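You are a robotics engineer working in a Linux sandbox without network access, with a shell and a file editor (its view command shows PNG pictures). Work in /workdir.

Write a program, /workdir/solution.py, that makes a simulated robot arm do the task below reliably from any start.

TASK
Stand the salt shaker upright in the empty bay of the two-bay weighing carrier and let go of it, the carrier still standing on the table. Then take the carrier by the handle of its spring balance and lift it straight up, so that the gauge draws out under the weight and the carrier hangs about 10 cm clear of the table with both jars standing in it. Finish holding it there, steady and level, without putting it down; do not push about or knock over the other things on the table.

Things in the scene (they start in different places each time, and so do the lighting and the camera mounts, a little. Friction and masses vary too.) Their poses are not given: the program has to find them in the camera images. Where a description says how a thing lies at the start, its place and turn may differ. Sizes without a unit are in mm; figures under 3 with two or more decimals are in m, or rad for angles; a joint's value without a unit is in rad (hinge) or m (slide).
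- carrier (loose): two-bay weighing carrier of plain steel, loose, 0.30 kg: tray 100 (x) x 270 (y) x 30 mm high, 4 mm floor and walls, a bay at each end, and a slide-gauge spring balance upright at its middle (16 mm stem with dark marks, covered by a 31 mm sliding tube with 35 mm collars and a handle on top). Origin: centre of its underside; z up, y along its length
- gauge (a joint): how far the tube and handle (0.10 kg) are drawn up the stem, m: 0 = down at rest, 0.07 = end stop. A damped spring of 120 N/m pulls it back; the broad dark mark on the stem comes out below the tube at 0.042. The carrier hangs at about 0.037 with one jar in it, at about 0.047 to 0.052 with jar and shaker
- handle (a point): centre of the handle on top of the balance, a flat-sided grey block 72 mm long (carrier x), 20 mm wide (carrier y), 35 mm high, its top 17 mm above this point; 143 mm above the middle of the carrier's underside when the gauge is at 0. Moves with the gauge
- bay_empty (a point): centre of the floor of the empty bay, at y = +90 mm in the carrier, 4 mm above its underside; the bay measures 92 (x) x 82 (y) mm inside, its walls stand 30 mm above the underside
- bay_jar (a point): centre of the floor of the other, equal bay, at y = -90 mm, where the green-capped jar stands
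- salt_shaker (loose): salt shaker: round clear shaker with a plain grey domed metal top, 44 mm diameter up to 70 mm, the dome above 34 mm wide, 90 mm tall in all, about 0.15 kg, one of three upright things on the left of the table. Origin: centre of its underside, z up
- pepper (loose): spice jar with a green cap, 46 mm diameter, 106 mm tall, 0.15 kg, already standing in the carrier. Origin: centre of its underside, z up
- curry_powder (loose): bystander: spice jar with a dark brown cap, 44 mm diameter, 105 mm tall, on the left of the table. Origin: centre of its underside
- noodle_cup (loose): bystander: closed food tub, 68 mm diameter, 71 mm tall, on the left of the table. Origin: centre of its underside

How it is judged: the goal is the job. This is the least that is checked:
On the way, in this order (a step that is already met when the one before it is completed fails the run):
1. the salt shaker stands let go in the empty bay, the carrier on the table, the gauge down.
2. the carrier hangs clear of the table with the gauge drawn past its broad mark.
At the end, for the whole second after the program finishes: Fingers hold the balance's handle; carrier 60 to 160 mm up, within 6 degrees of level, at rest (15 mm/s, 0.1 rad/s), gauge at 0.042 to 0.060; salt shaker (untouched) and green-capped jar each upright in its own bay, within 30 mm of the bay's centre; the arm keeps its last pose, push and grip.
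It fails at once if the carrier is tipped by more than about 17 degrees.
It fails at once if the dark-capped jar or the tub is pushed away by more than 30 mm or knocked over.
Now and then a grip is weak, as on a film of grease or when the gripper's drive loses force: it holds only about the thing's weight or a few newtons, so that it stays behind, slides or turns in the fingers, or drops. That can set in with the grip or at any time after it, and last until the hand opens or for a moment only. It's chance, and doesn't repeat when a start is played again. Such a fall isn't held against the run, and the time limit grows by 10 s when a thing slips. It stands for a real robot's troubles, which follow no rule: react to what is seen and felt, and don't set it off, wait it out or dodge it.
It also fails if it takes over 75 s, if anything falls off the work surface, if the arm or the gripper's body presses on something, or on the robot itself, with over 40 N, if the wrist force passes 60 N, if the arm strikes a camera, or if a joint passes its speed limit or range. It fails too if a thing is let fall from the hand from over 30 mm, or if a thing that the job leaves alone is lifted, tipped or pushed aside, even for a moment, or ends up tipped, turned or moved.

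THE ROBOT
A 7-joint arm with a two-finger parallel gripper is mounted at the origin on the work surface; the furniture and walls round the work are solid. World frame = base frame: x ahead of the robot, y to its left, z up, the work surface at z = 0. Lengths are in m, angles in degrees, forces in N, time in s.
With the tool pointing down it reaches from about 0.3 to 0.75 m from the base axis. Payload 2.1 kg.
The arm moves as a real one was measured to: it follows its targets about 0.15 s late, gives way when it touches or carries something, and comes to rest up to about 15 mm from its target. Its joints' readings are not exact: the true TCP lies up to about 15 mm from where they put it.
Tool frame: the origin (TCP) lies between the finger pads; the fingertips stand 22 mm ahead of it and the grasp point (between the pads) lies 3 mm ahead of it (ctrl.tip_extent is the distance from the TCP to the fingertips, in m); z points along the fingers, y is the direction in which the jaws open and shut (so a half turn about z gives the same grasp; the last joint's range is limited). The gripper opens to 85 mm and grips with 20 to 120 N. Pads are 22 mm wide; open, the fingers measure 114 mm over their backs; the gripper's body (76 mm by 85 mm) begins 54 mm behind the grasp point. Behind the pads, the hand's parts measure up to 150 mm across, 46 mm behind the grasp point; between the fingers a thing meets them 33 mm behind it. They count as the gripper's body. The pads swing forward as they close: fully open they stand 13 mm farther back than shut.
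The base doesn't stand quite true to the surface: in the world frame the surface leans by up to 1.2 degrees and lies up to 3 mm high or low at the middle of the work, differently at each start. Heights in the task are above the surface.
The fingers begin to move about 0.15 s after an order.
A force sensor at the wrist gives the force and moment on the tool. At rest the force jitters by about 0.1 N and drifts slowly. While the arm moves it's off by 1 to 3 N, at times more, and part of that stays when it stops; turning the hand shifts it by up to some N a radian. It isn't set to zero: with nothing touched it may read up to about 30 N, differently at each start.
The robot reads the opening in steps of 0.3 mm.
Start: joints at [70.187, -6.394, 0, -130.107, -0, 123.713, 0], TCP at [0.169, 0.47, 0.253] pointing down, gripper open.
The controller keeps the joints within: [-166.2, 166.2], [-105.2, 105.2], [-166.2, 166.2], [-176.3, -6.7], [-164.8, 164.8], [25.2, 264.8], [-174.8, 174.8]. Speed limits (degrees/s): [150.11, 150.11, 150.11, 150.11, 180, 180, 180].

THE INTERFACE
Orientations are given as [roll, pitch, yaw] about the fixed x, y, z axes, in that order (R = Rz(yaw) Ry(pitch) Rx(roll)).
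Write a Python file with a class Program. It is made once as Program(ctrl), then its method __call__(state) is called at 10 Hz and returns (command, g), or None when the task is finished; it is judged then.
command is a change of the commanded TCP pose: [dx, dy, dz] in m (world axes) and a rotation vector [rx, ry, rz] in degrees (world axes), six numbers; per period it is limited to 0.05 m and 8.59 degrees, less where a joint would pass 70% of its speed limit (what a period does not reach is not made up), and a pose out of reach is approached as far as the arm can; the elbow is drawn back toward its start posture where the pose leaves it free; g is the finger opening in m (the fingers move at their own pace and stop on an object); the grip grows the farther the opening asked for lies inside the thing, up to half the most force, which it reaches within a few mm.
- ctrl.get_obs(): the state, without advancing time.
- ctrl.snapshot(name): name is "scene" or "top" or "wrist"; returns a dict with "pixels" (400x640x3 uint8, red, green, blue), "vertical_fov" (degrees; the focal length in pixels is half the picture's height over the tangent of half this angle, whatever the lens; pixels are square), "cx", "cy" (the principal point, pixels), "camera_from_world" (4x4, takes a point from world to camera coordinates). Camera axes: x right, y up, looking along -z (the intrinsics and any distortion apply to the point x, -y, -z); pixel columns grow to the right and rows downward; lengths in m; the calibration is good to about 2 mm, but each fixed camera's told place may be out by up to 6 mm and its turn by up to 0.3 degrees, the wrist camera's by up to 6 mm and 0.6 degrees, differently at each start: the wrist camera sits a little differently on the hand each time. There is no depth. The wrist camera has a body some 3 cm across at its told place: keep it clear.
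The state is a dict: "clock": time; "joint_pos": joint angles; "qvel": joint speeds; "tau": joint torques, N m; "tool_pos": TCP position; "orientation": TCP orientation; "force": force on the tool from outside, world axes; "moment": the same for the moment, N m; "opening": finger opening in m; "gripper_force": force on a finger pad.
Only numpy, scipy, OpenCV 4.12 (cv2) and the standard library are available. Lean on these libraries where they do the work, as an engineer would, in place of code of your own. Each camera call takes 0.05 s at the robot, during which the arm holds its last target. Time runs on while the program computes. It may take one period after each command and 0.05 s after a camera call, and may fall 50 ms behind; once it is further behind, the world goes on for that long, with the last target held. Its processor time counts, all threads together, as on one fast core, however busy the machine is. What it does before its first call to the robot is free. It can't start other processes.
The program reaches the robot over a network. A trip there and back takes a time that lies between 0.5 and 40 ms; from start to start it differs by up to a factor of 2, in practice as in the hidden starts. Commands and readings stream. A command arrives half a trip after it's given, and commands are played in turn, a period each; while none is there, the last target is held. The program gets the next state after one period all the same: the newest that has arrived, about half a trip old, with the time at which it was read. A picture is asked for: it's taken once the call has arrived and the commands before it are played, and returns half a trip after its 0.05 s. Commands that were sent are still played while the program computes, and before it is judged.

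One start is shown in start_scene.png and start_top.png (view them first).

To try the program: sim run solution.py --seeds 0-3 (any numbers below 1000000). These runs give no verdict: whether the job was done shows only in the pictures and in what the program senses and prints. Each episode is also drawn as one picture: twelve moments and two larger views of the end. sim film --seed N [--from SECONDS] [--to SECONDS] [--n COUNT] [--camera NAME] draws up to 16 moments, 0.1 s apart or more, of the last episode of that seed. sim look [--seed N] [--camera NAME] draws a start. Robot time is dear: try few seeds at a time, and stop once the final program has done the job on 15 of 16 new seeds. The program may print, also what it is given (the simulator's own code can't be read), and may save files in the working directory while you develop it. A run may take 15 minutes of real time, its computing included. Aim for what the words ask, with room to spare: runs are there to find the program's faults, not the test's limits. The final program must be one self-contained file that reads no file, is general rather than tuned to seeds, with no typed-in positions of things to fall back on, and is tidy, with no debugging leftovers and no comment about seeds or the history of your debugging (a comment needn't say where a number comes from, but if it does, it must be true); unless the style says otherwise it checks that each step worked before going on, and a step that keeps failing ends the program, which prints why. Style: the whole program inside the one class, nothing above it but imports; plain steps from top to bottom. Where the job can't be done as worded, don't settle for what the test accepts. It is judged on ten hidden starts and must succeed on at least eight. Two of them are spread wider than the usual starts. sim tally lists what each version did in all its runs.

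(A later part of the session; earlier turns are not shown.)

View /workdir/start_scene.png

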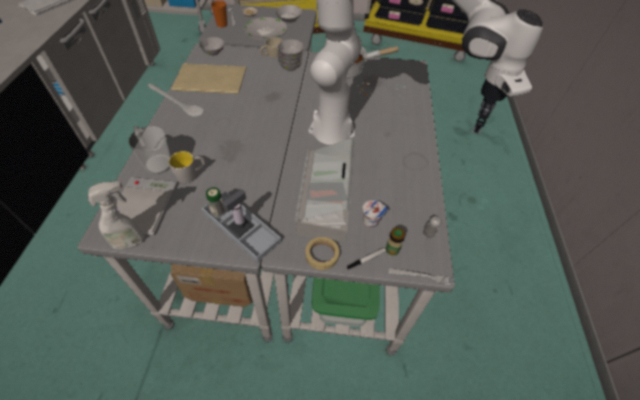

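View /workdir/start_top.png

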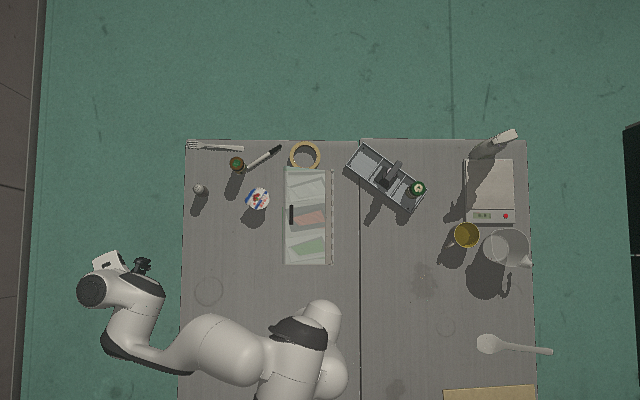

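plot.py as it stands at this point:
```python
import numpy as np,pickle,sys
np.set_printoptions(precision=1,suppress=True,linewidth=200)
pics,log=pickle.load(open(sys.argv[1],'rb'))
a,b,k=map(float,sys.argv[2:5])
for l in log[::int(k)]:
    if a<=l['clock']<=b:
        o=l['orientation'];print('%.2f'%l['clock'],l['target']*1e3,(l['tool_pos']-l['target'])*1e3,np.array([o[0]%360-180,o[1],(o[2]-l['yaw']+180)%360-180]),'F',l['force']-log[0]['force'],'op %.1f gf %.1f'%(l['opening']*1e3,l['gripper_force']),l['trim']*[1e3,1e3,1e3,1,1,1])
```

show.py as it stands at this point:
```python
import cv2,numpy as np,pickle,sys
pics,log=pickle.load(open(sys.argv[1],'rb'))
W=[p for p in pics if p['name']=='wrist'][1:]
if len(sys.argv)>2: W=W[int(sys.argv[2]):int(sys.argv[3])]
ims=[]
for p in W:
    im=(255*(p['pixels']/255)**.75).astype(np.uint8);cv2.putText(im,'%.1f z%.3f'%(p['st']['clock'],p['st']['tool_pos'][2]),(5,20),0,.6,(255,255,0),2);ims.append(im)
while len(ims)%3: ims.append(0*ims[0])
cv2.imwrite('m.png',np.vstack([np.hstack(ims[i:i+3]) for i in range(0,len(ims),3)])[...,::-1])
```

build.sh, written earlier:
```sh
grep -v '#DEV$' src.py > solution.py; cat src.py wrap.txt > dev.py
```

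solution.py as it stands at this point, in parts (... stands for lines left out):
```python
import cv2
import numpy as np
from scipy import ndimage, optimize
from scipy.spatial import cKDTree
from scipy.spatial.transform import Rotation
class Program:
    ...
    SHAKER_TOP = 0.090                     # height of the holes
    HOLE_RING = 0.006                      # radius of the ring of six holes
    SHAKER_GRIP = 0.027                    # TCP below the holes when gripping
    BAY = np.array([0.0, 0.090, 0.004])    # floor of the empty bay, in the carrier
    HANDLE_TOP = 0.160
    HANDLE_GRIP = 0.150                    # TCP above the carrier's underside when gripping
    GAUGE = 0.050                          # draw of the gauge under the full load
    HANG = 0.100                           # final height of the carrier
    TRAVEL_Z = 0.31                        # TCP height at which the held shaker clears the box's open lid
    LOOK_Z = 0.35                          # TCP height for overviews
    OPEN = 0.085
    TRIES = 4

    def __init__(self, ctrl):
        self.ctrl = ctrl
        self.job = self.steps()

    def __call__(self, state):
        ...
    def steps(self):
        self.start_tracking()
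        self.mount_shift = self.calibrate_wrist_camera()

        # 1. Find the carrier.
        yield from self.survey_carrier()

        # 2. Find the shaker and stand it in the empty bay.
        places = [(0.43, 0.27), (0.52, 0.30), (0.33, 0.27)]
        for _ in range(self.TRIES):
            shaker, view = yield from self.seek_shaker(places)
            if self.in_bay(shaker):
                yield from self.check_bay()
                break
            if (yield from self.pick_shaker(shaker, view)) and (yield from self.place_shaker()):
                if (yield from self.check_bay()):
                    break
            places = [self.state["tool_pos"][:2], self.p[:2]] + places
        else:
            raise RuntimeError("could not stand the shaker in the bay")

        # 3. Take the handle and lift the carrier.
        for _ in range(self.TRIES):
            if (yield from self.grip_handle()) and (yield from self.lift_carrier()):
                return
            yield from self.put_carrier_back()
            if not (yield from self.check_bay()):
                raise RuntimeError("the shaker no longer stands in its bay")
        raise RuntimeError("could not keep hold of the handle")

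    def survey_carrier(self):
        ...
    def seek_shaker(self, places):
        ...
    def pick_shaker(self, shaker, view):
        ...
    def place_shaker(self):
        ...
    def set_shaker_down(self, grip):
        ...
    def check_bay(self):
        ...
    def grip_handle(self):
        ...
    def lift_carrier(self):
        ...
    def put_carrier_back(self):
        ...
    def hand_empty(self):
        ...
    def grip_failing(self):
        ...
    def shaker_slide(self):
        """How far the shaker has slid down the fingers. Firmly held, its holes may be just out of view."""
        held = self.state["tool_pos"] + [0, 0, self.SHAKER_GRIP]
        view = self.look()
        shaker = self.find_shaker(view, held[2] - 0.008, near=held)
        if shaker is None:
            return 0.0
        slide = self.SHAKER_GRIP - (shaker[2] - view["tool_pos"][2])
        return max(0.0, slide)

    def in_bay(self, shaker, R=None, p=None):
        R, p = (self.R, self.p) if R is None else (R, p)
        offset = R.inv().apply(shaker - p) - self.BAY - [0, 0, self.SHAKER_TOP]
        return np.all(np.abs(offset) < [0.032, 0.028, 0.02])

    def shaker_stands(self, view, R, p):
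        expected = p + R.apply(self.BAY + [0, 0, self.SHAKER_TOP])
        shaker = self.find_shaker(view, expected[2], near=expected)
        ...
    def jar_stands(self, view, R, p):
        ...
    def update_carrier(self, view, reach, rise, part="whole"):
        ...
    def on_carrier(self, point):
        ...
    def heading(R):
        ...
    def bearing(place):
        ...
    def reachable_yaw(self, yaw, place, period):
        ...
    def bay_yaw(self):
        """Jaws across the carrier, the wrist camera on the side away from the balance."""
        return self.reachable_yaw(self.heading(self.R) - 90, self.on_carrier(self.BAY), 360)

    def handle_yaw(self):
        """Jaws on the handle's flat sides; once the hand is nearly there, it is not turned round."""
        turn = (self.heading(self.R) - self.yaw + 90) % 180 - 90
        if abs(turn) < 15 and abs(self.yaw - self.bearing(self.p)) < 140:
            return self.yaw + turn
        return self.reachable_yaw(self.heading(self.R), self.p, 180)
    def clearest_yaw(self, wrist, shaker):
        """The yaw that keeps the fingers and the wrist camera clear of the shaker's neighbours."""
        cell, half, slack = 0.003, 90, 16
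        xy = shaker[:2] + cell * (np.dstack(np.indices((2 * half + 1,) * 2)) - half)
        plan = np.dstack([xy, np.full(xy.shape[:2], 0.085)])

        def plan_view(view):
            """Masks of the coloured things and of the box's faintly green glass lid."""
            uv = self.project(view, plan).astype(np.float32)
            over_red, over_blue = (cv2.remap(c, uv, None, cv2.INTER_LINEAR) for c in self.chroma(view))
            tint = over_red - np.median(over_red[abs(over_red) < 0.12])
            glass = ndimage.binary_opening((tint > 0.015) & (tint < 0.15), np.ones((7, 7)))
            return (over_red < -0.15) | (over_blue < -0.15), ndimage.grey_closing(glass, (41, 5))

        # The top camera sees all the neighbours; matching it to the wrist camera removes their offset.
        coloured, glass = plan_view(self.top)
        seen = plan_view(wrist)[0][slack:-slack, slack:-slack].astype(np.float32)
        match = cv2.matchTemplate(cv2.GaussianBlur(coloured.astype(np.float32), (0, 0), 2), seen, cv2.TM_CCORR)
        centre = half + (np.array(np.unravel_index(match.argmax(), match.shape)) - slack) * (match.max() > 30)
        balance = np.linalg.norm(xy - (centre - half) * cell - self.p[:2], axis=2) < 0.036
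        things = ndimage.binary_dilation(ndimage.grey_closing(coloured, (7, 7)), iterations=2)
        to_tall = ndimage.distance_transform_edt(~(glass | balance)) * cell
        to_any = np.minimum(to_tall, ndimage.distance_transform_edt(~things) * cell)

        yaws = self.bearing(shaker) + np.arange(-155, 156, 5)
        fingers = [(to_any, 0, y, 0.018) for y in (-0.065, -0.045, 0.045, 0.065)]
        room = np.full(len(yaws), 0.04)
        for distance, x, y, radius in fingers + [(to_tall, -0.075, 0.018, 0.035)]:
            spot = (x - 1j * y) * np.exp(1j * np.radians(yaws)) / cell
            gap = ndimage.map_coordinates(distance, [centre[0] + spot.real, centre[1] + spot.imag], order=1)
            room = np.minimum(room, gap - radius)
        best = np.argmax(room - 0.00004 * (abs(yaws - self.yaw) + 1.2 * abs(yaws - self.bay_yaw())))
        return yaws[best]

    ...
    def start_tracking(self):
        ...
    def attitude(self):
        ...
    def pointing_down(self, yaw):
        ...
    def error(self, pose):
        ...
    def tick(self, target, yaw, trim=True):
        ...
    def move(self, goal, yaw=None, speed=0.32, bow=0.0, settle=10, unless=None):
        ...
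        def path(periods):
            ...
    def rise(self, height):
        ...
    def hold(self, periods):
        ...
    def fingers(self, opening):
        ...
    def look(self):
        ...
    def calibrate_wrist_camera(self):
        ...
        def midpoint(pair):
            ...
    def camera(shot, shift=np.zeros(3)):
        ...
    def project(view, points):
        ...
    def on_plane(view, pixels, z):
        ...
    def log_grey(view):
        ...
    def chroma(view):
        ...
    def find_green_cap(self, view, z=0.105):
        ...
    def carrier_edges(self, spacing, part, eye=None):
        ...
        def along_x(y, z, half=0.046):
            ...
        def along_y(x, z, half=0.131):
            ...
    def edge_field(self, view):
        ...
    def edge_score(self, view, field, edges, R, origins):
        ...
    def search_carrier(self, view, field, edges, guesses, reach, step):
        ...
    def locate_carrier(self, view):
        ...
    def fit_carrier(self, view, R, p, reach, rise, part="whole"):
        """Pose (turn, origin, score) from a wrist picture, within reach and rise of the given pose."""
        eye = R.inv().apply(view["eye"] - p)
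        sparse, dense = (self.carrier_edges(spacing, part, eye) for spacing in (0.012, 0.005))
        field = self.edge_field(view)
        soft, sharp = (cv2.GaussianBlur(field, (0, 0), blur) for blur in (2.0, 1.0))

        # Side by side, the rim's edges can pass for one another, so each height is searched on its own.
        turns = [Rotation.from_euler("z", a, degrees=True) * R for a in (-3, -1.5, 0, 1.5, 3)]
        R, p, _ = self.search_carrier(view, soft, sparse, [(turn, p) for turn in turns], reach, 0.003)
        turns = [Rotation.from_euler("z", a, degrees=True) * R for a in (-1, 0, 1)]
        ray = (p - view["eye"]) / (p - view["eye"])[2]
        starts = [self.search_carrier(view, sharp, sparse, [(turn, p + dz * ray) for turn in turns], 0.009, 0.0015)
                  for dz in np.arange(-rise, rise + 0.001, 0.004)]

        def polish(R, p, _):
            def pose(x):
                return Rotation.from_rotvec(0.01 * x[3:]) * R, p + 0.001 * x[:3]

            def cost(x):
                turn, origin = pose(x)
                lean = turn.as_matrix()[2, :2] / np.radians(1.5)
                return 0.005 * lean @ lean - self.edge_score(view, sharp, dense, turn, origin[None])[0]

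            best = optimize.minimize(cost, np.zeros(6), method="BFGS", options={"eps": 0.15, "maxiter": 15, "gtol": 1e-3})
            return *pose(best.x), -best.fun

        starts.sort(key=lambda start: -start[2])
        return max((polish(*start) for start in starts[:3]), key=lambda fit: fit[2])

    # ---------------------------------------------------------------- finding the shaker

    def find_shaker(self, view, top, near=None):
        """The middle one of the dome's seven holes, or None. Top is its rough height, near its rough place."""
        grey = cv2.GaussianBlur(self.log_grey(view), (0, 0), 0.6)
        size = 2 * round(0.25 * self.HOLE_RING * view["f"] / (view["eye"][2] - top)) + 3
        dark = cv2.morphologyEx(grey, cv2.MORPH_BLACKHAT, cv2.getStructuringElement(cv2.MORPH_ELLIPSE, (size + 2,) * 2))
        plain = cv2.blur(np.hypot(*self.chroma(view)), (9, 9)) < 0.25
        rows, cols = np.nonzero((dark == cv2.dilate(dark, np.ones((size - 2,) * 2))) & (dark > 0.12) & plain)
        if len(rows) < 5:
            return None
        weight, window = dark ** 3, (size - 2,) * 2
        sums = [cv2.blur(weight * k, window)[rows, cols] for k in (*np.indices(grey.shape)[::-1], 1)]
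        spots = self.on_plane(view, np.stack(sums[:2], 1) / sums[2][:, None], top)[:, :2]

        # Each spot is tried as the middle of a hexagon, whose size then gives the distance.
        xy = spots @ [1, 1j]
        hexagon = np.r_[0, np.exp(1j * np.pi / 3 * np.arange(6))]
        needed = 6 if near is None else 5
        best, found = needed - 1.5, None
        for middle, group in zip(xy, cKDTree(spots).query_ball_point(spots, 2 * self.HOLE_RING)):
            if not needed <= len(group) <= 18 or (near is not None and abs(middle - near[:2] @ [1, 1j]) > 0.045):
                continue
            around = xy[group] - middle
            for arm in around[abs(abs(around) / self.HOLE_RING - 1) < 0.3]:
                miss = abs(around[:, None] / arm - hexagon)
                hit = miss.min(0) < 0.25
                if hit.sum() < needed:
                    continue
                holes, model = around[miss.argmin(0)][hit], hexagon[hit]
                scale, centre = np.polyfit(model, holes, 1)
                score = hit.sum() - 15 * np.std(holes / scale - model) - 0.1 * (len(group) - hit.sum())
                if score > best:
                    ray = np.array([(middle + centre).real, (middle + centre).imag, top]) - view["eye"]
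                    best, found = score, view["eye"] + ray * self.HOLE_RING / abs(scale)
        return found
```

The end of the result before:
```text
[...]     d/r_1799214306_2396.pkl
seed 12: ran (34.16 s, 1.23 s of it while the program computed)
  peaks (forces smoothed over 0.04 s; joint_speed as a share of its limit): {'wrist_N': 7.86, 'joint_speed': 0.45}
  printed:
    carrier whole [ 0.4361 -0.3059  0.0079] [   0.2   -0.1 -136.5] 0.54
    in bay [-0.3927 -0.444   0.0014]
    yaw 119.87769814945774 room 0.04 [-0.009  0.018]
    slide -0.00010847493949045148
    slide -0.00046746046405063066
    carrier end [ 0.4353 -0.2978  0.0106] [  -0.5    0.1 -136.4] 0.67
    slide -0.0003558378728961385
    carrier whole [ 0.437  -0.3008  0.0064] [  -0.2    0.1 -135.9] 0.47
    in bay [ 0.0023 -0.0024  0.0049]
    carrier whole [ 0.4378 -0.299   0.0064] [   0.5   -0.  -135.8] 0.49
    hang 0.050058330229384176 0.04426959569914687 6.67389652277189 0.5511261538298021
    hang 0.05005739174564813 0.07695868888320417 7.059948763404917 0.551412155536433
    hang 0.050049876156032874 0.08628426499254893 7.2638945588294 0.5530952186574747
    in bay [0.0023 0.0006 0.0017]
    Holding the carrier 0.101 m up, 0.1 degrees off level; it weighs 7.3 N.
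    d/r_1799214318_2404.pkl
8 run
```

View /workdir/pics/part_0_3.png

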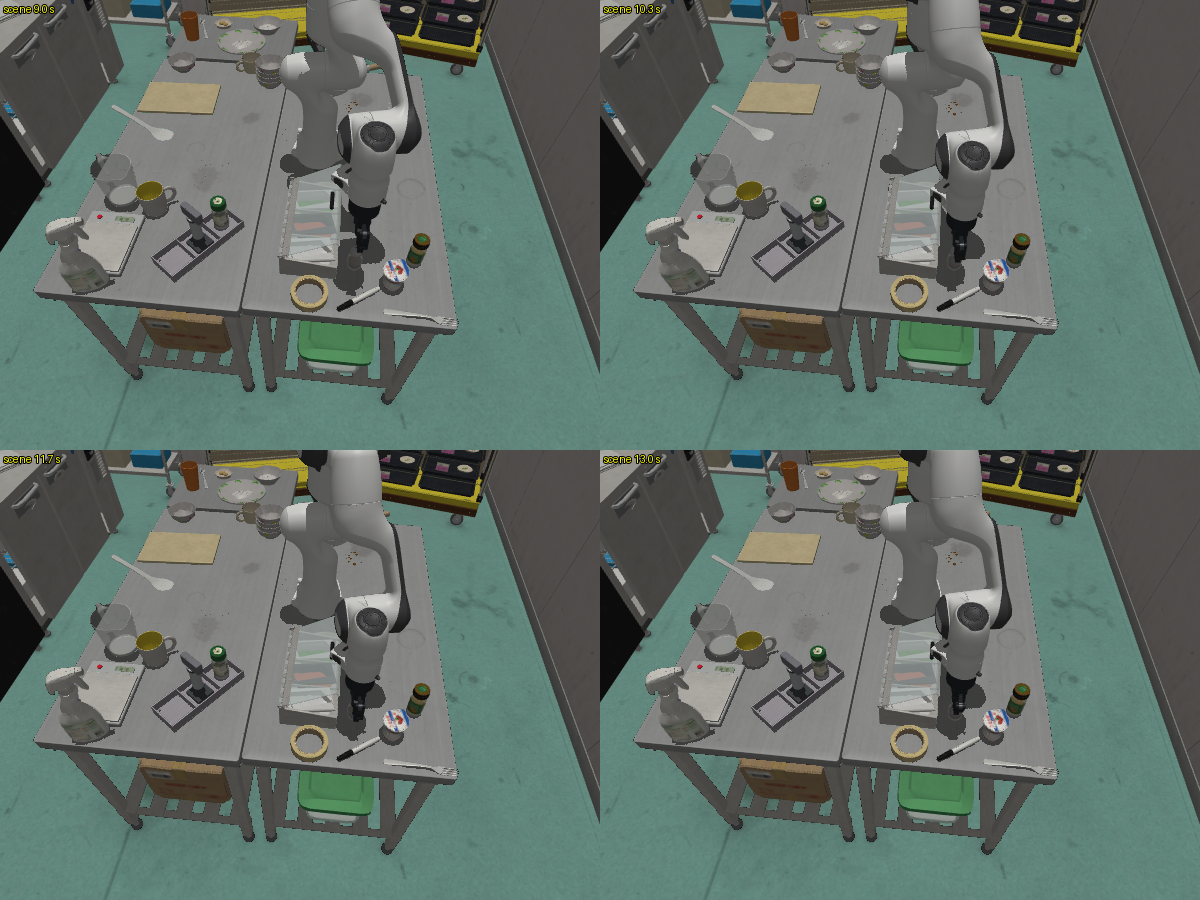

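```bash
cd /workdir; python3 plot.py d/r_1799214267_2348.pkl 11.5 24 2 | cut -c1-125; grep -A22 'seed 8: ran' o.txt | grep -e shaker -e slide;  grep -A18 'seed 9: ran' o.txt | grep -e shaker -e slide; python3 show.py d/r_1799214298_2380.pkl 5 8; cp m.png m2.png; python3 show.py d/r_1799214267_2348.pkl 3 12
```

View /workdir/m.png

View /workdir/m2.png

```text
11.69 [417.6 162.3  65.5] [ 2.1  0.8 -1.7] [ 0.2  0.2 -0.1] F [ 1.6  2.6 -0.2] op 85.1 gf 0.0 [ 3.7  0.6  3.5  0.2 -1.5 -0.8]
11.89 [417.6 162.3  65.5] [ 2.3  0.8 -1.5] [ 0.2  0.2 -0.1] F [ 1.8  2.6 -0. ] op 85.1 gf 0.0 [ 2.3  0.1  4.5  0.2 -1.5 -0.7]
12.09 [417.6 162.3  65.5] [ 2.8  1.  -0.5] [ 0.4  0.2 -0.1] F [ 1.7  2.8 -0.3] op 85.1 gf 0.0 [ 2.3  0.1  4.5  0.2 -1.5 -0.7]
12.29 [417.6 162.3  65.5] [3.1 1.1 0. ] [ 0.4  0.2 -0. ] F [ 1.8  2.7 -0. ] op 68.1 gf 0.0 [ 2.3  0.1  4.5  0.2 -1.5 -0.7]
12.49 [417.6 162.3  65.5] [3.1 1.1 0. ] [ 0.4  0.2 -0. ] F [3.7 1.2 0.5] op 38.3 gf 4.2 [ 2.3  0.1  4.5  0.2 -1.5 -0.7]
12.69 [417.6 162.3  70.7] [ 3.2  1.1 -4. ] [ 0.6  0.3 -0. ] F [ 1.6  2.9 -1.3] op 34.9 gf 59.0 [ 1.4 -0.2  4.1  0.2 -1.5 -0.7
12.89 [417.6 162.3  85.5] [  2.8   0.7 -19. ] [ 0.5  0.2 -0. ] F [ 2.   2.9 -2. ] op 34.9 gf 59.0 [-0.3 -0.7  4.   0.2 -1.3 -
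13.09 [417.6 162.3  85.5] [ 6.4  2.1 -9.6] [1.3 0.6 0. ] F [ 2.2  3.  -1.7] op 34.9 gf 59.1 [-3.5 -1.7  6.1  0.1 -1.  -0.7]
13.36 [417.6 162.3 102.2] [  2.5   0.4 -15.7] [1.2 0.4 0.1] F [ 1.6  2.8 -1.4] op 34.9 gf 59.1 [-6.1 -2.4  6.7  0.1 -0.8 -0.7
13.56 [417.6 162.3 143.7] [  0.4  -0.6 -52.6] [1.  0.2 0.1] F [ 2.4  2.5 -2.7] op 34.9 gf 59.0 [-6.5 -2.2  6.8  0.1 -0.4 -0.7
13.76 [417.6 162.3 197.8] [  1.7  -1.1 -75.7] [ 1.1 -0.   0. ] F [ 1.8  3.7 -2.2] op 34.9 gf 59.1 [-7.1 -1.6  6.8  0.2 -0.1 -
13.96 [417.6 162.3 251.8] [  3.7  -1.2 -72.4] [ 1.4 -0.3 -0. ] F [ 1.4  2.8 -1.5] op 34.9 gf 59.1 [-9.3 -0.9  6.8  0.3  0.2 -
14.16 [417.6 162.3 293.4] [ -0.3  -1.9 -54.6] [ 1.4 -0.4 -0.3] F [ 0.7  2.3 -1.8] op 34.9 gf 59.1 [-9.8  0.1  6.8  0.6  0.6 -
14.36 [417.6 162.3 310. ] [ -4.3  -2.3 -22.9] [ 1.3 -0.3 -0.5] F [ 1.5  4.5 -0.7] op 34.9 gf 59.1 [-7.7  1.5  6.8  0.8  1.  -
14.56 [417.6 162.3 310. ] [-4.7 -1.8  3.1] [ 0.9 -0.2 -0.7] F [ 1.8  3.8 -0.4] op 34.9 gf 59.1 [-4.9  2.6  5.3  0.9  1.2 -0.5
14.89 [417.6 162.3 299.9] [-4.  -1.4 11.4] [ 0.1 -0.5 -0.9] F [ 1.4  2.6 -2.2] op 34.9 gf 59.1 [-2.3  3.5  3.3  0.9  1.2 -0. 
15.09 [417.6 162.3 273.2] [-3.9 -1.  33.3] [-0.4 -0.8 -0.8] F [ 2.   3.1 -0.8] op 34.9 gf 59.1 [-0.   4.2  3.1  1.1  1.1  0.1
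15.29 [417.6 162.3 235.5] [-3.8 -1.1 52.7] [-1.5 -1.5 -0.6] F [ 2.2  3.7 -0.7] op 34.9 gf 59.1 [2.5 4.9 3.1 1.4 0.6 0.1]
15.49 [417.6 162.3 192.3] [-1.4 -0.4 58.5] [-1.8 -1.4 -0.5] F [ 2.7  3.3 -0. ] op 34.9 gf 59.1 [3.6 5.3 3.1 1.7 0.  0.1]
15.69 [417.6 162.3 149. ] [-0.6  0.3 58.7] [-1.4 -1.  -0.4] F [ 2.9  3.1 -0.6] op 34.9 gf 59.1 [ 4.   5.2  3.1  1.9 -0.5  0.1
15.89 [417.6 162.3 111.3] [-1.4  0.5 53.3] [-1.  -0.4 -0.3] F [ 2.8  1.6 -1.3] op 34.9 gf 59.1 [ 4.7  4.9  3.1  2.  -0.9  0.1
16.09 [417.6 162.3  84.6] [-1.7  0.6 40.4] [-0.7  0.1 -0.3] F [ 0.6  2.8 -2.3] op 34.9 gf 59.1 [ 5.7  4.6  3.1  1.9 -1.1  0.1
16.29 [417.6 162.3  74.5] [-0.2  1.  19.4] [-0.5  0.3 -0.3] F [ 1.   2.9 -2.1] op 34.9 gf 59.1 [ 6.1  4.1  3.   1.8 -1.2  0.1
16.49 [417.6 162.3  74.5] [1.2 1.2 1.5] [-0.3  0.4 -0.3] F [ 1.6  3.5 -2.2] op 34.9 gf 59.1 [ 5.6  3.4  2.7  1.7 -1.3  0.2]
16.69 [417.6 162.3  74.5] [ 2.   1.3 -0.8] [-0.2  0.5 -0.3] F [ 1.8  2.9 -1.1] op 34.9 gf 59.1 [ 4.5  2.6  3.2  1.7 -1.3  0.4
16.89 [417.6 162.3  71.1] [2.1 1.2 2.6] [-0.2  0.5 -0.2] F [ 1.7  3.  -1.2] op 34.9 gf 59.1 [ 4.5  2.6  3.2  1.7 -1.3  0.4]
17.09 [417.6 162.3  67.7] [2.1 1.1 6. ] [-0.2  0.5 -0.1] F [ 1.7  3.  -1.2] op 34.9 gf 59.1 [ 4.5  2.6  3.2  1.7 -1.3  0.4]
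17.29 [417.6 162.3  64.3] [1.5 0.8 8.1] [-0.2  0.5 -0.1] F [ 1.9  2.7 -1.2] op 34.9 gf 59.1 [ 4.5  2.6  3.2  1.7 -1.3  0.4]
17.49 [417.6 162.3  60.9] [1.1 0.7 7.8] [-0.2  0.5 -0.1] F [ 1.8  2.4 -1.3] op 34.9 gf 59.1 [ 4.5  2.6  3.2  1.7 -1.3  0.4]
17.69 [417.6 162.3  62.2] [1.3 0.8 4. ] [-0.1  0.5 -0. ] F [0.4 2.4 3.4] op 34.9 gf 59.9 [ 4.5  2.6  3.2  1.7 -1.3  0.4]
17.89 [417.6 162.3  62.2] [1.4 0.9 3.9] [-0.1  0.6 -0. ] F [ 1.1  2.8 -0.3] op 38.6 gf 0.0 [ 4.5  2.6  3.2  1.7 -1.3  0.4]
18.09 [417.6 162.3  62.2] [1.7 1.  3.9] [-0.1  0.6 -0. ] F [1.8 2.9 0.1] op 67.8 gf 0.0 [ 4.5  2.6  3.2  1.7 -1.3  0.4]
18.29 [417.6 162.3  63.9] [1.8 1.  2.2] [-0.   0.6 -0. ] F [1.8 3.  0.1] op 78.0 gf 0.0 [ 4.   2.3  2.   1.7 -1.3  0.4]
18.49 [417.6 162.3  75.2] [ 1.8  1.  -9. ] [-0.   0.6 -0. ] F [1.7 2.9 0.1] op 78.0 gf 0.0 [ 2.9  1.7  0.3  1.7 -1.3  0.4]
18.69 [417.6 162.3  91.4] [  2.2   1.2 -24.5] [ 0.   0.7 -0. ] F [ 1.9  2.8 -0.7] op 78.0 gf 0.0 [ 1.7  1.1  0.8  1.5 -1.2  0
18.89 [417.6 162.3 105.9] [  7.9   3.2 -27.4] [ 1.1  1.4 -0. ] F [ 2.2  3.  -0.2] op 78.0 gf 0.0 [-1.9 -0.5  1.7  1.2 -0.9  0
19.09 [417.6 162.3 112.2] [  7.7   3.2 -15.3] [1.2 1.5 0. ] F [1.3 2.4 0.3] op 78.0 gf 0.0 [-6.9 -2.5  3.1  0.8 -0.4  0.5]
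19.29 [417.6 162.3 129.9] [  2.1   1.1 -19.8] [0.7 1.1 0. ] F [2.1 3.  0.3] op 78.0 gf 0.0 [-9.1 -3.6  4.   0.5 -0.1  0.4]
19.49 [417.6 162.3 157.3] [ -2.5  -0.6 -38.5] [0.3 0.8 0. ] F [ 1.8  3.6 -1.1] op 78.0 gf 0.0 [-8.1 -3.4  4.1  0.3  0.1  0.4]
19.69 [417.6 162.3 162.5] [ -2.6  -0.4 -17.4] [0.3 0.8 0.1] F [1.2 4.5 1.1] op 78.0 gf 0.0 [-6.4 -3.   4.3  0.1  0.2  0.4]
19.89 [417.6 162.3 162.5] [-3.5 -0.8  4.2] [0.4 0.8 0.2] F [1.2 3.  1.7] op 78.0 gf 0.0 [-4.6 -2.7  3.1  0.   0.3  0.3]
20.09 [417.6 162.3 162.5] [-4.6 -1.5  3.6] [0.2 0.5 0.3] F [1.7 3.2 0.6] op 78.0 gf 0.0 [-1.9 -1.9  0.6  0.   0.3  0.1]
20.35 [417.9 161.6 143.3] [-5.4 -1.  19.4] [-0.2  0.3  0.3] F [1.8 2.5 0.1] op 78.0 gf 0.0 [ 1.2 -0.8 -0.1 -0.   0.3 -0. ]
20.55 [418.3 160.5 113.7] [-7.3 -0.4 41.6] [-0.9 -0.2  0.3] F [0.7 3.  1.2] op 78.0 gf 0.0 [ 4.7  0.2 -0.1 -0.1  0.1 -0. ]
20.75 [418.4 160.3 108. ] [-4.6 -0.5 20. ] [-1.3 -0.5  0.3] F [1.2 3.3 0.1] op 78.0 gf 0.0 [ 8.   0.9 -0.2 -0.  -0.3 -0. ]
20.95 [418.4 160.3 108. ] [-0.7 -0.3 -4.4] [-1.3 -0.6  0.3] F [ 1.7  2.7 -1.4] op 78.0 gf 0.0 [ 9.   1.2  0.8  0.  -0.5 -0.2]
21.15 [418.4 160.3 108. ] [ 4.7  1.7 -3.1] [-0.8 -0.3  0.3] F [1.7 2.6 0.1] op 78.0 gf 0.0 [ 7.   0.5  3.2  0.  -0.5 -0.4]
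21.42 [418.3 160.6  99.6] [6.4 1.9 7. ] [-0.6 -0.2  0.3] F [ 1.6  2.7 -0.3] op 78.0 gf 0.0 [ 3.3 -0.8  4.2  0.  -0.5 -0.6]
21.62 [417.9 161.3  82.2] [ 5.1  0.6 23.4] [-0.7 -0.3  0.3] F [ 1.8  3.  -0.2] op 78.0 gf 0.0 [ 0.  -1.9  4.   0.  -0.7 -0.6]
21.82 [417.7 161.8  67.8] [-2.5 -3.  27.4] [-1.  -0.5  0.3] F [1.7 2.9 0.5] op 78.0 gf 0.0 [ 0.7 -1.1  3.4  0.1 -1.  -0.7]
22.02 [417.6 161.9  65.4] [-4.9 -4.1 12. ] [-0.6 -0.4  0.2] F [ 2.   2.5 -0.1] op 78.0 gf 0.0 [ 3.7  1.1  1.6  0.2 -1.2 -0.7]
22.22 [417.6 161.9  65.4] [-3.4 -2.3  1.2] [-0.3 -0.2  0.2] F [ 1.4  2.3 -0.5] op 78.0 gf 0.0 [ 5.9  2.8  0.2  0.2 -1.2 -0.8]
22.42 [417.6 161.9  65.4] [-0.5 -0.   1.2] [0.  0.  0.1] F [ 1.6  3.2 -0.1] op 78.0 gf 0.0 [ 6.7  3.1 -0.3  0.2 -1.2 -0.9]
22.62 [417.6 161.9  65.4] [1.1 0.9 1.5] [0.1 0.1 0. ] F [1.8 2.7 0.1] op 78.0 gf 0.0 [ 6.2  2.7 -1.2  0.2 -1.2 -0.9]
22.82 [417.6 161.9  65.4] [0.6 0.6 0.2] [-0. -0. -0.] F [1.6 2.4 0.1] op 78.0 gf 0.0 [ 6.2  2.7 -1.2  0.2 -1.2 -0.9]
23.02 [417.6 161.9  65.4] [ 0.4  0.6 -0.2] [-0.1 -0.  -0. ] F [1.6 2.7 0.3] op 60.3 gf 0.0 [ 6.2  2.7 -1.2  0.2 -1.2 -0.9]
23.22 [417.6 161.9  65.4] [1.5 1.1 0.7] [ 0.1  0.1 -0. ] F [2.2 3.1 0. ] op 35.3 gf 59.0 [ 6.2  2.7 -1.2  0.2 -1.2 -0.9]
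23.42 [417.6 161.9  80.2] [  1.5   1.1 -14.5] [ 0.1  0.1 -0. ] F [0.9 2.5 2.8] op 35.3 gf 59.7 [ 5.3  2.  -1.4  0.1 -1.2 -0.9
23.62 [417.6 161.9  85.4] [  2.9   1.7 -18.4] [ 0.2  0.2 -0. ] F [ 1.3  3.  -2.1] op 35.3 gf 59.0 [ 3.9  1.1 -0.6  0.1 -1.2 -
23.82 [417.6 161.9  89.8] [  8.3   3.7 -13. ] [ 1.1  0.8 -0. ] F [ 2.7  2.5 -1.2] op 35.3 gf 59.0 [-0.3 -0.9  4.5  0.1 -1.1 -
    shaker [0.4228 0.1575 0.099 ] 6.7
    shaker [0.4187 0.159  0.091 ] 6.1
    shaker [0.4176 0.1623 0.0925] 6.1
    shaker [0.4218 0.1651 0.1108] 4.2
    slide -0.0004407222941290416
    shaker [0.3876 0.1577 0.3263] 4.4
    slide 0.016283772748359213
    The grip on the shaker did not hold.
    shaker [0.4119 0.162  0.342 ] 4.2
    slide -0.0005203114809619012
    shaker [0.4184 0.1603 0.093 ] 6.6
    shaker [0.4176 0.1619 0.0924] 6.0
    shaker [0.4242 0.166  0.1031] 5.1
    slide 0.0014117923624690117
    shaker [0.4125 0.1605 0.3405] 5.1
    slide 0.001233197330299616
    shaker [0.4371 0.3264 0.0903] 6.6
    shaker [0.4347 0.3325 0.0859] 6.3
    shaker [0.4332 0.3348 0.0858] 6.3
    shaker [0.4367 0.3389 0.1046] 3.9
    slide -0.000936234262917026
    shaker [0.4276 0.333  0.3433] 3.9
    slide -0.0006652271527912944
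    shaker [ 0.4095 -0.4616  0.1599] 4.7
    slide -0.008103023426975869
    shaker [ 0.4181 -0.436   0.1019] 6.7
```

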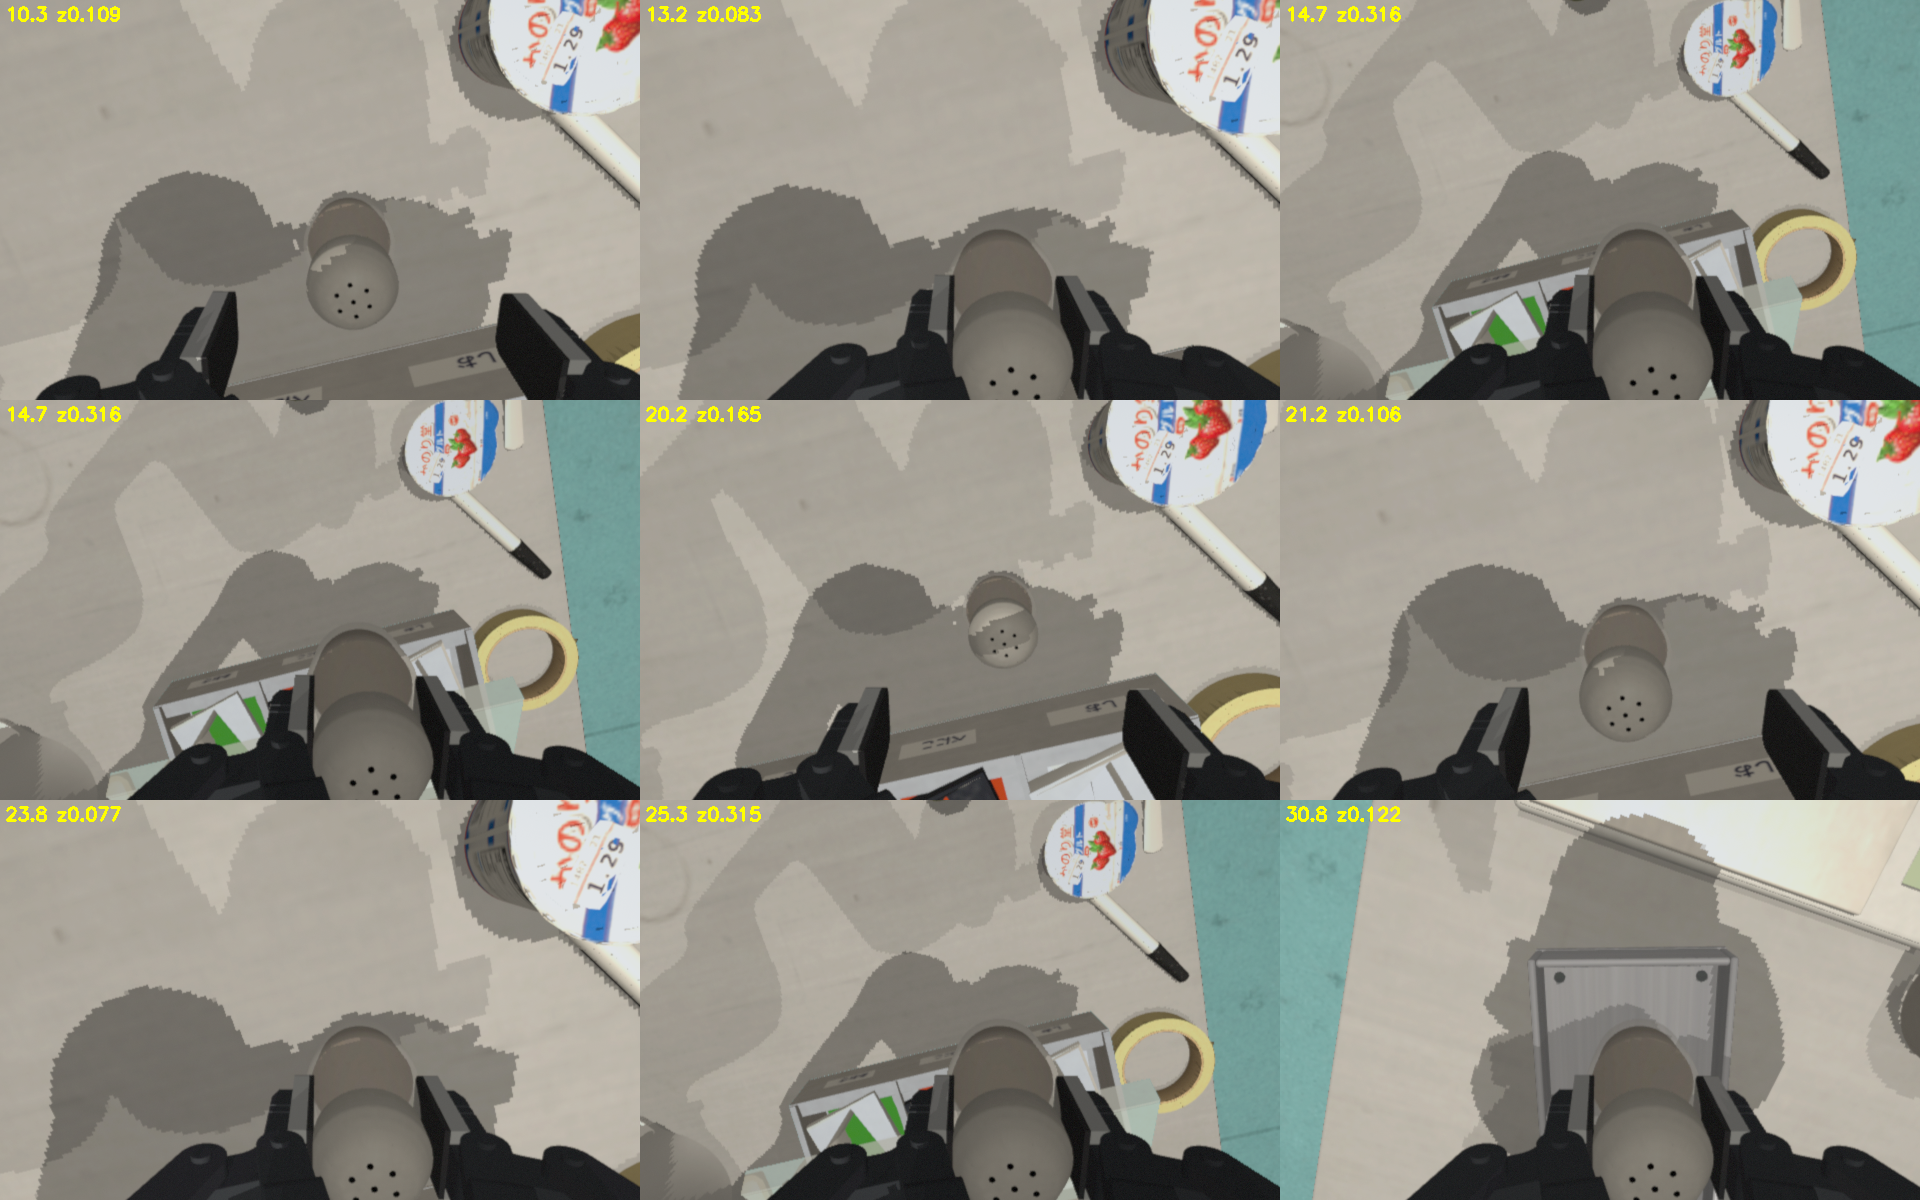

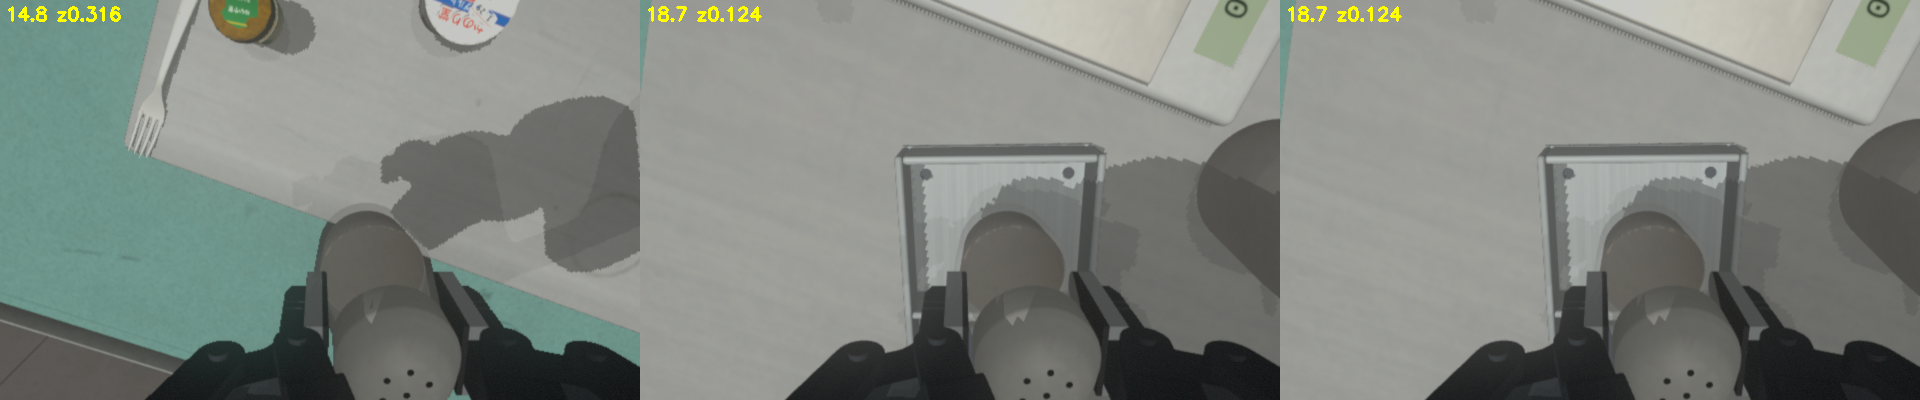

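```bash
cd /workdir; python3 - <<'E'
s=open('src.py').read()
def rep(a,b):
    global s
    assert s.count(a)==1,a
    s=s.replace(a,b)
rep('''            if self.in_bay(shaker):
                yield from self.check_bay()
                break
            if (yield from self.pick_shaker(shaker, view)) and (yield from self.place_shaker()):
                if (yield from self.check_bay()):
                    break
''','''            placed = (self.in_bay(shaker, self.R, self.p)
                      or (yield from self.pick_shaker(shaker, view)) and (yield from self.place_shaker()))
            if placed and (yield from self.check_bay()):
                break
''')
rep('''    def in_bay(self, shaker, R=None, p=None):
        R, p = (self.R, self.p) if R is None else (R, p)
''','''    def in_bay(self, shaker, R, p):
''')
rep("held[2] - 0.008, near=held)","held[2] - 0.008, near=held, within=0.018)")
rep("near=None):","near=None, within=0.045):")
rep("abs(middle - near[:2] @ [1, 1j]) > 0.045","abs(middle - near[:2] @ [1, 1j]) > within")
rep('''        rows, cols = np.nonzero((dark == cv2.dilate(dark, np.ones((size - 2,) * 2))) & (dark > 0.12) & plain)
''','''        plain &= grey + dark > np.log(30)
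        peak = dark == cv2.dilate(dark, np.ones((size - 2,) * 2))
        rows, cols = np.nonzero(peak & plain & (dark > min(0.3, 0.024 * size)))
''')
rep('''        """Jaws across the carrier, the wrist camera on the side away from the balance."""
        return self.reachable_yaw(self.heading(self.R) - 90, self.on_carrier(self.BAY), 360)
''','''        """Jaws across the carrier, the wrist camera on the side away from the balance.

        Far out on the right, where tall things stand, the camera is swung a little toward mid-table.
        """
        bay = self.on_carrier(self.BAY)
        yaws = self.reachable_yaw(self.heading(self.R) - 90 + np.array([0, -25, 25]), bay, 360)
        cameras = bay[:2] @ [1, 1j] + self.WRIST_CAMERA @ [1, -1j] * np.exp(1j * np.radians(yaws))
        return yaws[np.argmin(abs(cameras - 0.36))] if cameras[0].imag < -0.47 else yaws[0]
''')
rep("fingers + [(to_tall, -0.075, 0.018, 0.035)]","fingers + [(to_tall, *self.WRIST_CAMERA, 0.035)]")
rep("    OPEN = 0.085\n","    WRIST_CAMERA = np.array([-0.075, 0.018])   # along the tool's x and y\n    OPEN = 0.085\n")
rep("for a in (-3, -1.5, 0, 1.5, 3)]","for a in np.arange(-span, span + 1, 1.5)]")
rep("        # Side by side, the rim's edges can pass for one another, so each height is searched on its own.\n","        span = 3 if reach < 0.03 else 12\n")
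rep("        turns = [Rotation.from_euler(\"z\", a, degrees=True) * R for a in (-1, 0, 1)]","\n        # The edges of rim and floor can pass for one another, so each height is searched on its own.\n        turns = [Rotation.from_euler(\"z\", a, degrees=True) * R for a in (-1, 0, 1)]")
open('src.py','w').write(s)
E
sh build.sh
cat > t9.py <<'E'
import cv2,numpy as np,pickle,glob,io,contextlib
from src import Program
np.set_printoptions(precision=4,suppress=True,linewidth=160)
for f in sorted(glob.glob('d/r_*'))[1:]:
    pics,log=pickle.load(open(f,'rb'));P=Program(None)
    class C:
        def snapshot(s,n): return s.p
    P.ctrl=C();P.ctrl.p=pics[0];P.state=pics[0]['st'];P.mount_shift=P.calibrate_wrist_camera();o=[]
    for p in [p for p in pics if p['name']=='wrist'][1:]:
        P.ctrl.p=p;P.state=p['st'];b=io.StringIO()
        with contextlib.redirect_stdout(b):
            if .03<p['st']['opening']<.04: r='s%.1f'%(P.shaker_slide()*1e3)
            else:
                top=.094+(p['st']['tool_pos'][2]-.2 if p['st']['opening']<.03 else 0)
                r=P.find_shaker(P.look(),top);r='-' if r is None else 'z%.0f'%((r[2]-top)*1e3)
        l=[x for x in b.getvalue().split('\n') if x.startswith('shaker')]
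        o.append(r+'('+(l[0].split()[-1] if l and 'None' not in l[0] else '')+')')
    print(' '.join(o))
E
python3 t9.py
```

```text
-() z8(6.7) z-1(6.6) z-2(6.6) s1.6(5.3) s1.3(5.3) s1.7(5.3) s1.6(5.3) z5(6.6) z4(6.6) z2(6.5) z3(6.5) z3(6.6)
-() z0(5.9) z-2(6.2) z-2(6.3) s0.0(4.1) s0.0(4.0) s0.0(4.1) s0.0(4.1) z-2(6.6) z-2(6.5) z1(6.5) z-0(6.5) z-0(6.5)
-() z4(6.3) z-4(6.6) z-4(6.5) s2.4(6.3) s2.3(6.3) s2.7(6.3) s2.9(6.3) z9(6.2) z4(6.0) z3(6.3) z3(6.3) z3(6.3)
-() z2(6.4) z-1(6.7) z-1(6.6) s0.0(6.4) s0.0(6.3) s0.2(6.2) s0.5(6.2) z6(6.3) z4(6.4) z-5(6.3) z-4(6.4) z-4(6.4)
-() z2(6.8) z1(6.6) z1(6.5) s0.0(6.3) s1.0(6.4) s0.4(6.2) s0.4(6.2) z-1(6.7) z-2(6.6) z2(6.6) z2(6.5) z2(6.5)
-() z3(6.7) z1(6.6) z2(6.4) s0.3(4.1) s0.6(4.1) s0.6(4.1) s0.4(4.1) z7(6.6) z7(6.5) z8(6.6) z6(6.6) z6(6.6)
-() z9(6.7) z5(6.7) z6(6.5) s2.1(6.3) s2.8(6.3) s3.0(6.2) s2.8(6.2) z2(6.4) z2(6.5) z6(6.5) z6(6.3) z6(6.4)
-() z5(6.7) z-3(6.5) z-1(6.5) s0.0(4.2) s0.0(4.2) s0.0(4.2) z-1(6.7) z-2(6.5) s1.4(5.1) s1.2(5.1) s0.9(5.2) s0.9(5.2) z3(6.4) z2(6.4) z-0(6.3) z-0(6.4) z-0(6.4)
-() z-4(6.6) z-8(6.5) z-8(6.3) s0.0(3.9) s0.0(3.9) s0.0(3.8) s0.0(3.8) z8(6.7) z7(6.6) z2(6.6) z0(6.7) z0(6.7)
-() z4(6.8) z-1(6.6) z-1(6.5) s0.0(6.3) s0.0(6.3) s0.1(6.3) s0.2(6.2) z-1(6.6) z-1(6.5) z-3(6.6) z-5(6.6) z-4(6.6)
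-() z-7(6.8) z-8(6.6) z-7(6.4) s0.0(5.3) s0.1(5.3) s0.2(5.3) s0.3(5.3) z7(6.6) z6(6.5) z6(6.5) z5(6.5) z4(6.5)
-() z8(6.6) z-5(6.5) z-5(6.4) s0.0(5.2) s0.0(5.2) s0.0(5.2) s0.0(5.2) z11(6.6) z11(6.6) z1(6.5) z1(6.6) z1(6.4)
```

```bash
cd /workdir; cat > inj.txt <<'E'

Base2=Program
class Program(Base2):
    done=(); act=None
    def __call__(s,st):
        raw=st
        if s.act and s.act[0] in 'AD': st=dict(st,gripper_force=59.)
        r=super().__call__(st)
        if r is None: return None
        c,g=r; z=raw['tool_pos'][2]; y=raw['tool_pos'][1]; sh=g==0.02 and raw['opening']<.04; ha=g==0 and raw['opening']<.025
        trig={'A':sh and raw['gripper_force']>30,'B':sh and z>.13,'C':sh and y<-.15 and z<.2,'D':ha and raw['gripper_force']>30,'E':ha and z>.27,'F':sh and y<-.12}
        for m in MODES:
            if m not in s.done and not s.act and trig[m]: s.done+=(m,); s.act=[m,raw['clock'],raw['opening']]; print('INJECT',m,raw['clock'])
        if s.act:
            m,t,w=s.act
            if m in 'AD':
                if g>.05: s.act=None
                else: g=w+(0.0022 if m=='A' else 0.0007)
            elif raw['clock']<t+.3: g=w+.012
            else: s.act=None
        return c,g
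E
i=20; for m in AD BE C F; do (cat dev.py; echo "MODES='$m'"; cat inj.txt) > inj_$m.py; sim run inj_$m.py --seeds $i > o_$m.txt; i=$((i+1)); done; cat o_AD.txt o_BE.txt o_C.txt o_F.txt | grep -v -e '^    shaker \[' | cut -c1-150
```

```text
seed 20: ran (41.21 s, 2.13 s of it while the program computed)
  peaks (forces smoothed over 0.04 s; joint_speed as a share of its limit): {'wrist_N': 23.07, 'joint_speed': 0.47}
  printed:
    carrier whole [ 0.4427 -0.3148  0.0066] [ -0.3   1.9 103.1] 0.55
    in bay [ 0.512  -0.1861  0.009 ]
    yaw 51.47077646458408 room 0.04 [-0.018  0.006]
    INJECT A 11.5167
    slide -0.00014790219992267747
    slide 0.0007065408964563626
    carrier end [ 0.4441 -0.303   0.0066] [ -0.4   1.9 103.7] 0.63
    slide 0.0012537450664347229
    carrier whole [ 0.4428 -0.3117  0.0067] [  0.3   2.2 103.6] 0.49
    in bay [-0.0003  0.0017  0.0017]
    carrier whole [ 0.4437 -0.3102  0.0068] [  0.3   2.3 103.7] 0.45
    INJECT D 26.25
    hang 0.06455132331194936 0.17110811630691156 0.11885428005851906 0.43893036702000915
    The carrier does not hang firmly in the hand.
    carrier whole [ 0.4718 -0.3158  0.0073] [  0.3   2.3 102.6] 0.45
    in bay [-0.0006  0.0027  0.0004]
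    carrier whole [ 0.4725 -0.3151  0.0079] [  0.2   2.5 102.8] 0.45
    hang 0.04787921249965077 0.3752783612349328 7.167700961160277 0.4165893965960777
    hang 0.048346610552276084 0.11180006077761953 7.241488060602453 0.42746418439750744
    hang 0.04825310152722259 0.12123548904600573 7.062808850401528 0.4276856765903625
    in bay [0.0003 0.0017 0.0011]
    Holding the carrier 0.102 m up, 0.1 degrees off level; it weighs 7.1 N.
    d/r_1799214456_2560.pkl
seed 20 drawn, picture: /workdir/pics/film_19_20.png
1 run
seed 21: ran (34.46 s, 0.5 s of it while the program computed)
  peaks (forces smoothed over 0.04 s; joint_speed as a share of its limit): {'wrist_N': 6.23, 'joint_speed': 0.38}
  printed:
    carrier whole [ 0.4073 -0.2985  0.004 ] [ -0.2   1.2 102.3] 0.43
    in bay [ 0.4797 -0.3159  0.004 ]
    yaw -2.221964627579009 room 0.04 [-0.006  0.018]
    slide -0.000785782667653289
    INJECT B 12.45
    The grip on the shaker did not hold.
    slide 0.0014692227785555213
    shaker None 3.5
    shaker None 4.5
    shaker None 4.5
    shaker None 4.5
    shaker None 4.5
    shaker None 4.5
    shaker None 4.5
    shaker None 4.5
    shaker None 4.5
    shaker None 4.5
    shaker None 4.5
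    Stopped: no standing shaker is to be seen
    d/r_1799214502_2581.pkl
seed 21 drawn, picture: /workdir/pics/film_20_21.png
1 run
seed 22: ran (30.31 s, 1.43 s of it while the program computed)
  peaks (forces smoothed over 0.04 s; joint_speed as a share of its limit): {'wrist_N': 7.88, 'joint_speed': 0.45}
  printed:
    carrier whole [ 0.4981 -0.2948 -0.0034] [-1.6 -0.2  3.9] 0.55
    in bay [0.0057 0.391  0.0175]
    yaw -3.187634026805341 room 0.026678583198921395 [-0.012  0.009]
    slide -0.0011667307343927562
    slide -2.0169536873917288e-05
    INJECT C 15.8167
    carrier end [ 0.5065 -0.2876  0.0044] [-1.8 -0.2  4.9] 0.7
    shaker None 3.5
    carrier whole [ 0.5    -0.2914  0.0014] [-1.7  0.1  4.3] 0.59
    in bay [-0.0082  0.0032 -0.0026]
    carrier whole [ 0.5008 -0.29    0.0017] [-1.7 -0.5  4.5] 0.54
    hang 0.051557952522893594 0.4040370146400266 7.514115095927021 0.5324906440193674
    hang 0.051236505069702704 0.57665090376807 7.346396203966396 0.5367467140133193
    hang 0.0512634676970304 0.6061298306349014 7.481892191916973 0.5384079809575626
    in bay [-0.0073  0.0047 -0.0049]
    Holding the carrier 0.100 m up, 0.6 degrees off level; it weighs 7.5 N.
    d/r_1799214542_2602.pkl
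seed 22 drawn, picture: /workdir/pics/film_21_22.png
1 run
seed 23: ran (35.5 s, 0.52 s of it while the program computed)
  peaks (forces smoothed over 0.04 s; joint_speed as a share of its limit): {'wrist_N': 7.12, 'joint_speed': 0.48}
  printed:
    carrier whole [ 0.4928 -0.2927  0.0079] [ -0.   -0.2 -15.4] 0.51
    in bay [-0.2971  0.5023 -0.0119]
    yaw -105.48542234422897 room 0.04 [-0.012  0.006]
    shaker None 3.5
    shaker None 3.5
    INJECT F 16.3167
    The shaker slipped out of the hand.
    shaker None 4.5
    shaker None 4.5
    shaker None 4.5
    shaker None 4.5
    shaker None 4.5
    shaker None 4.5
    shaker None 4.5
    shaker None 4.5
    shaker None 4.5
    shaker None 4.5
    Stopped: no standing shaker is to be seen
    d/r_1799214582_2623.pkl
seed 23 drawn, picture: /workdir/pics/film_22_23.png
1 run
```

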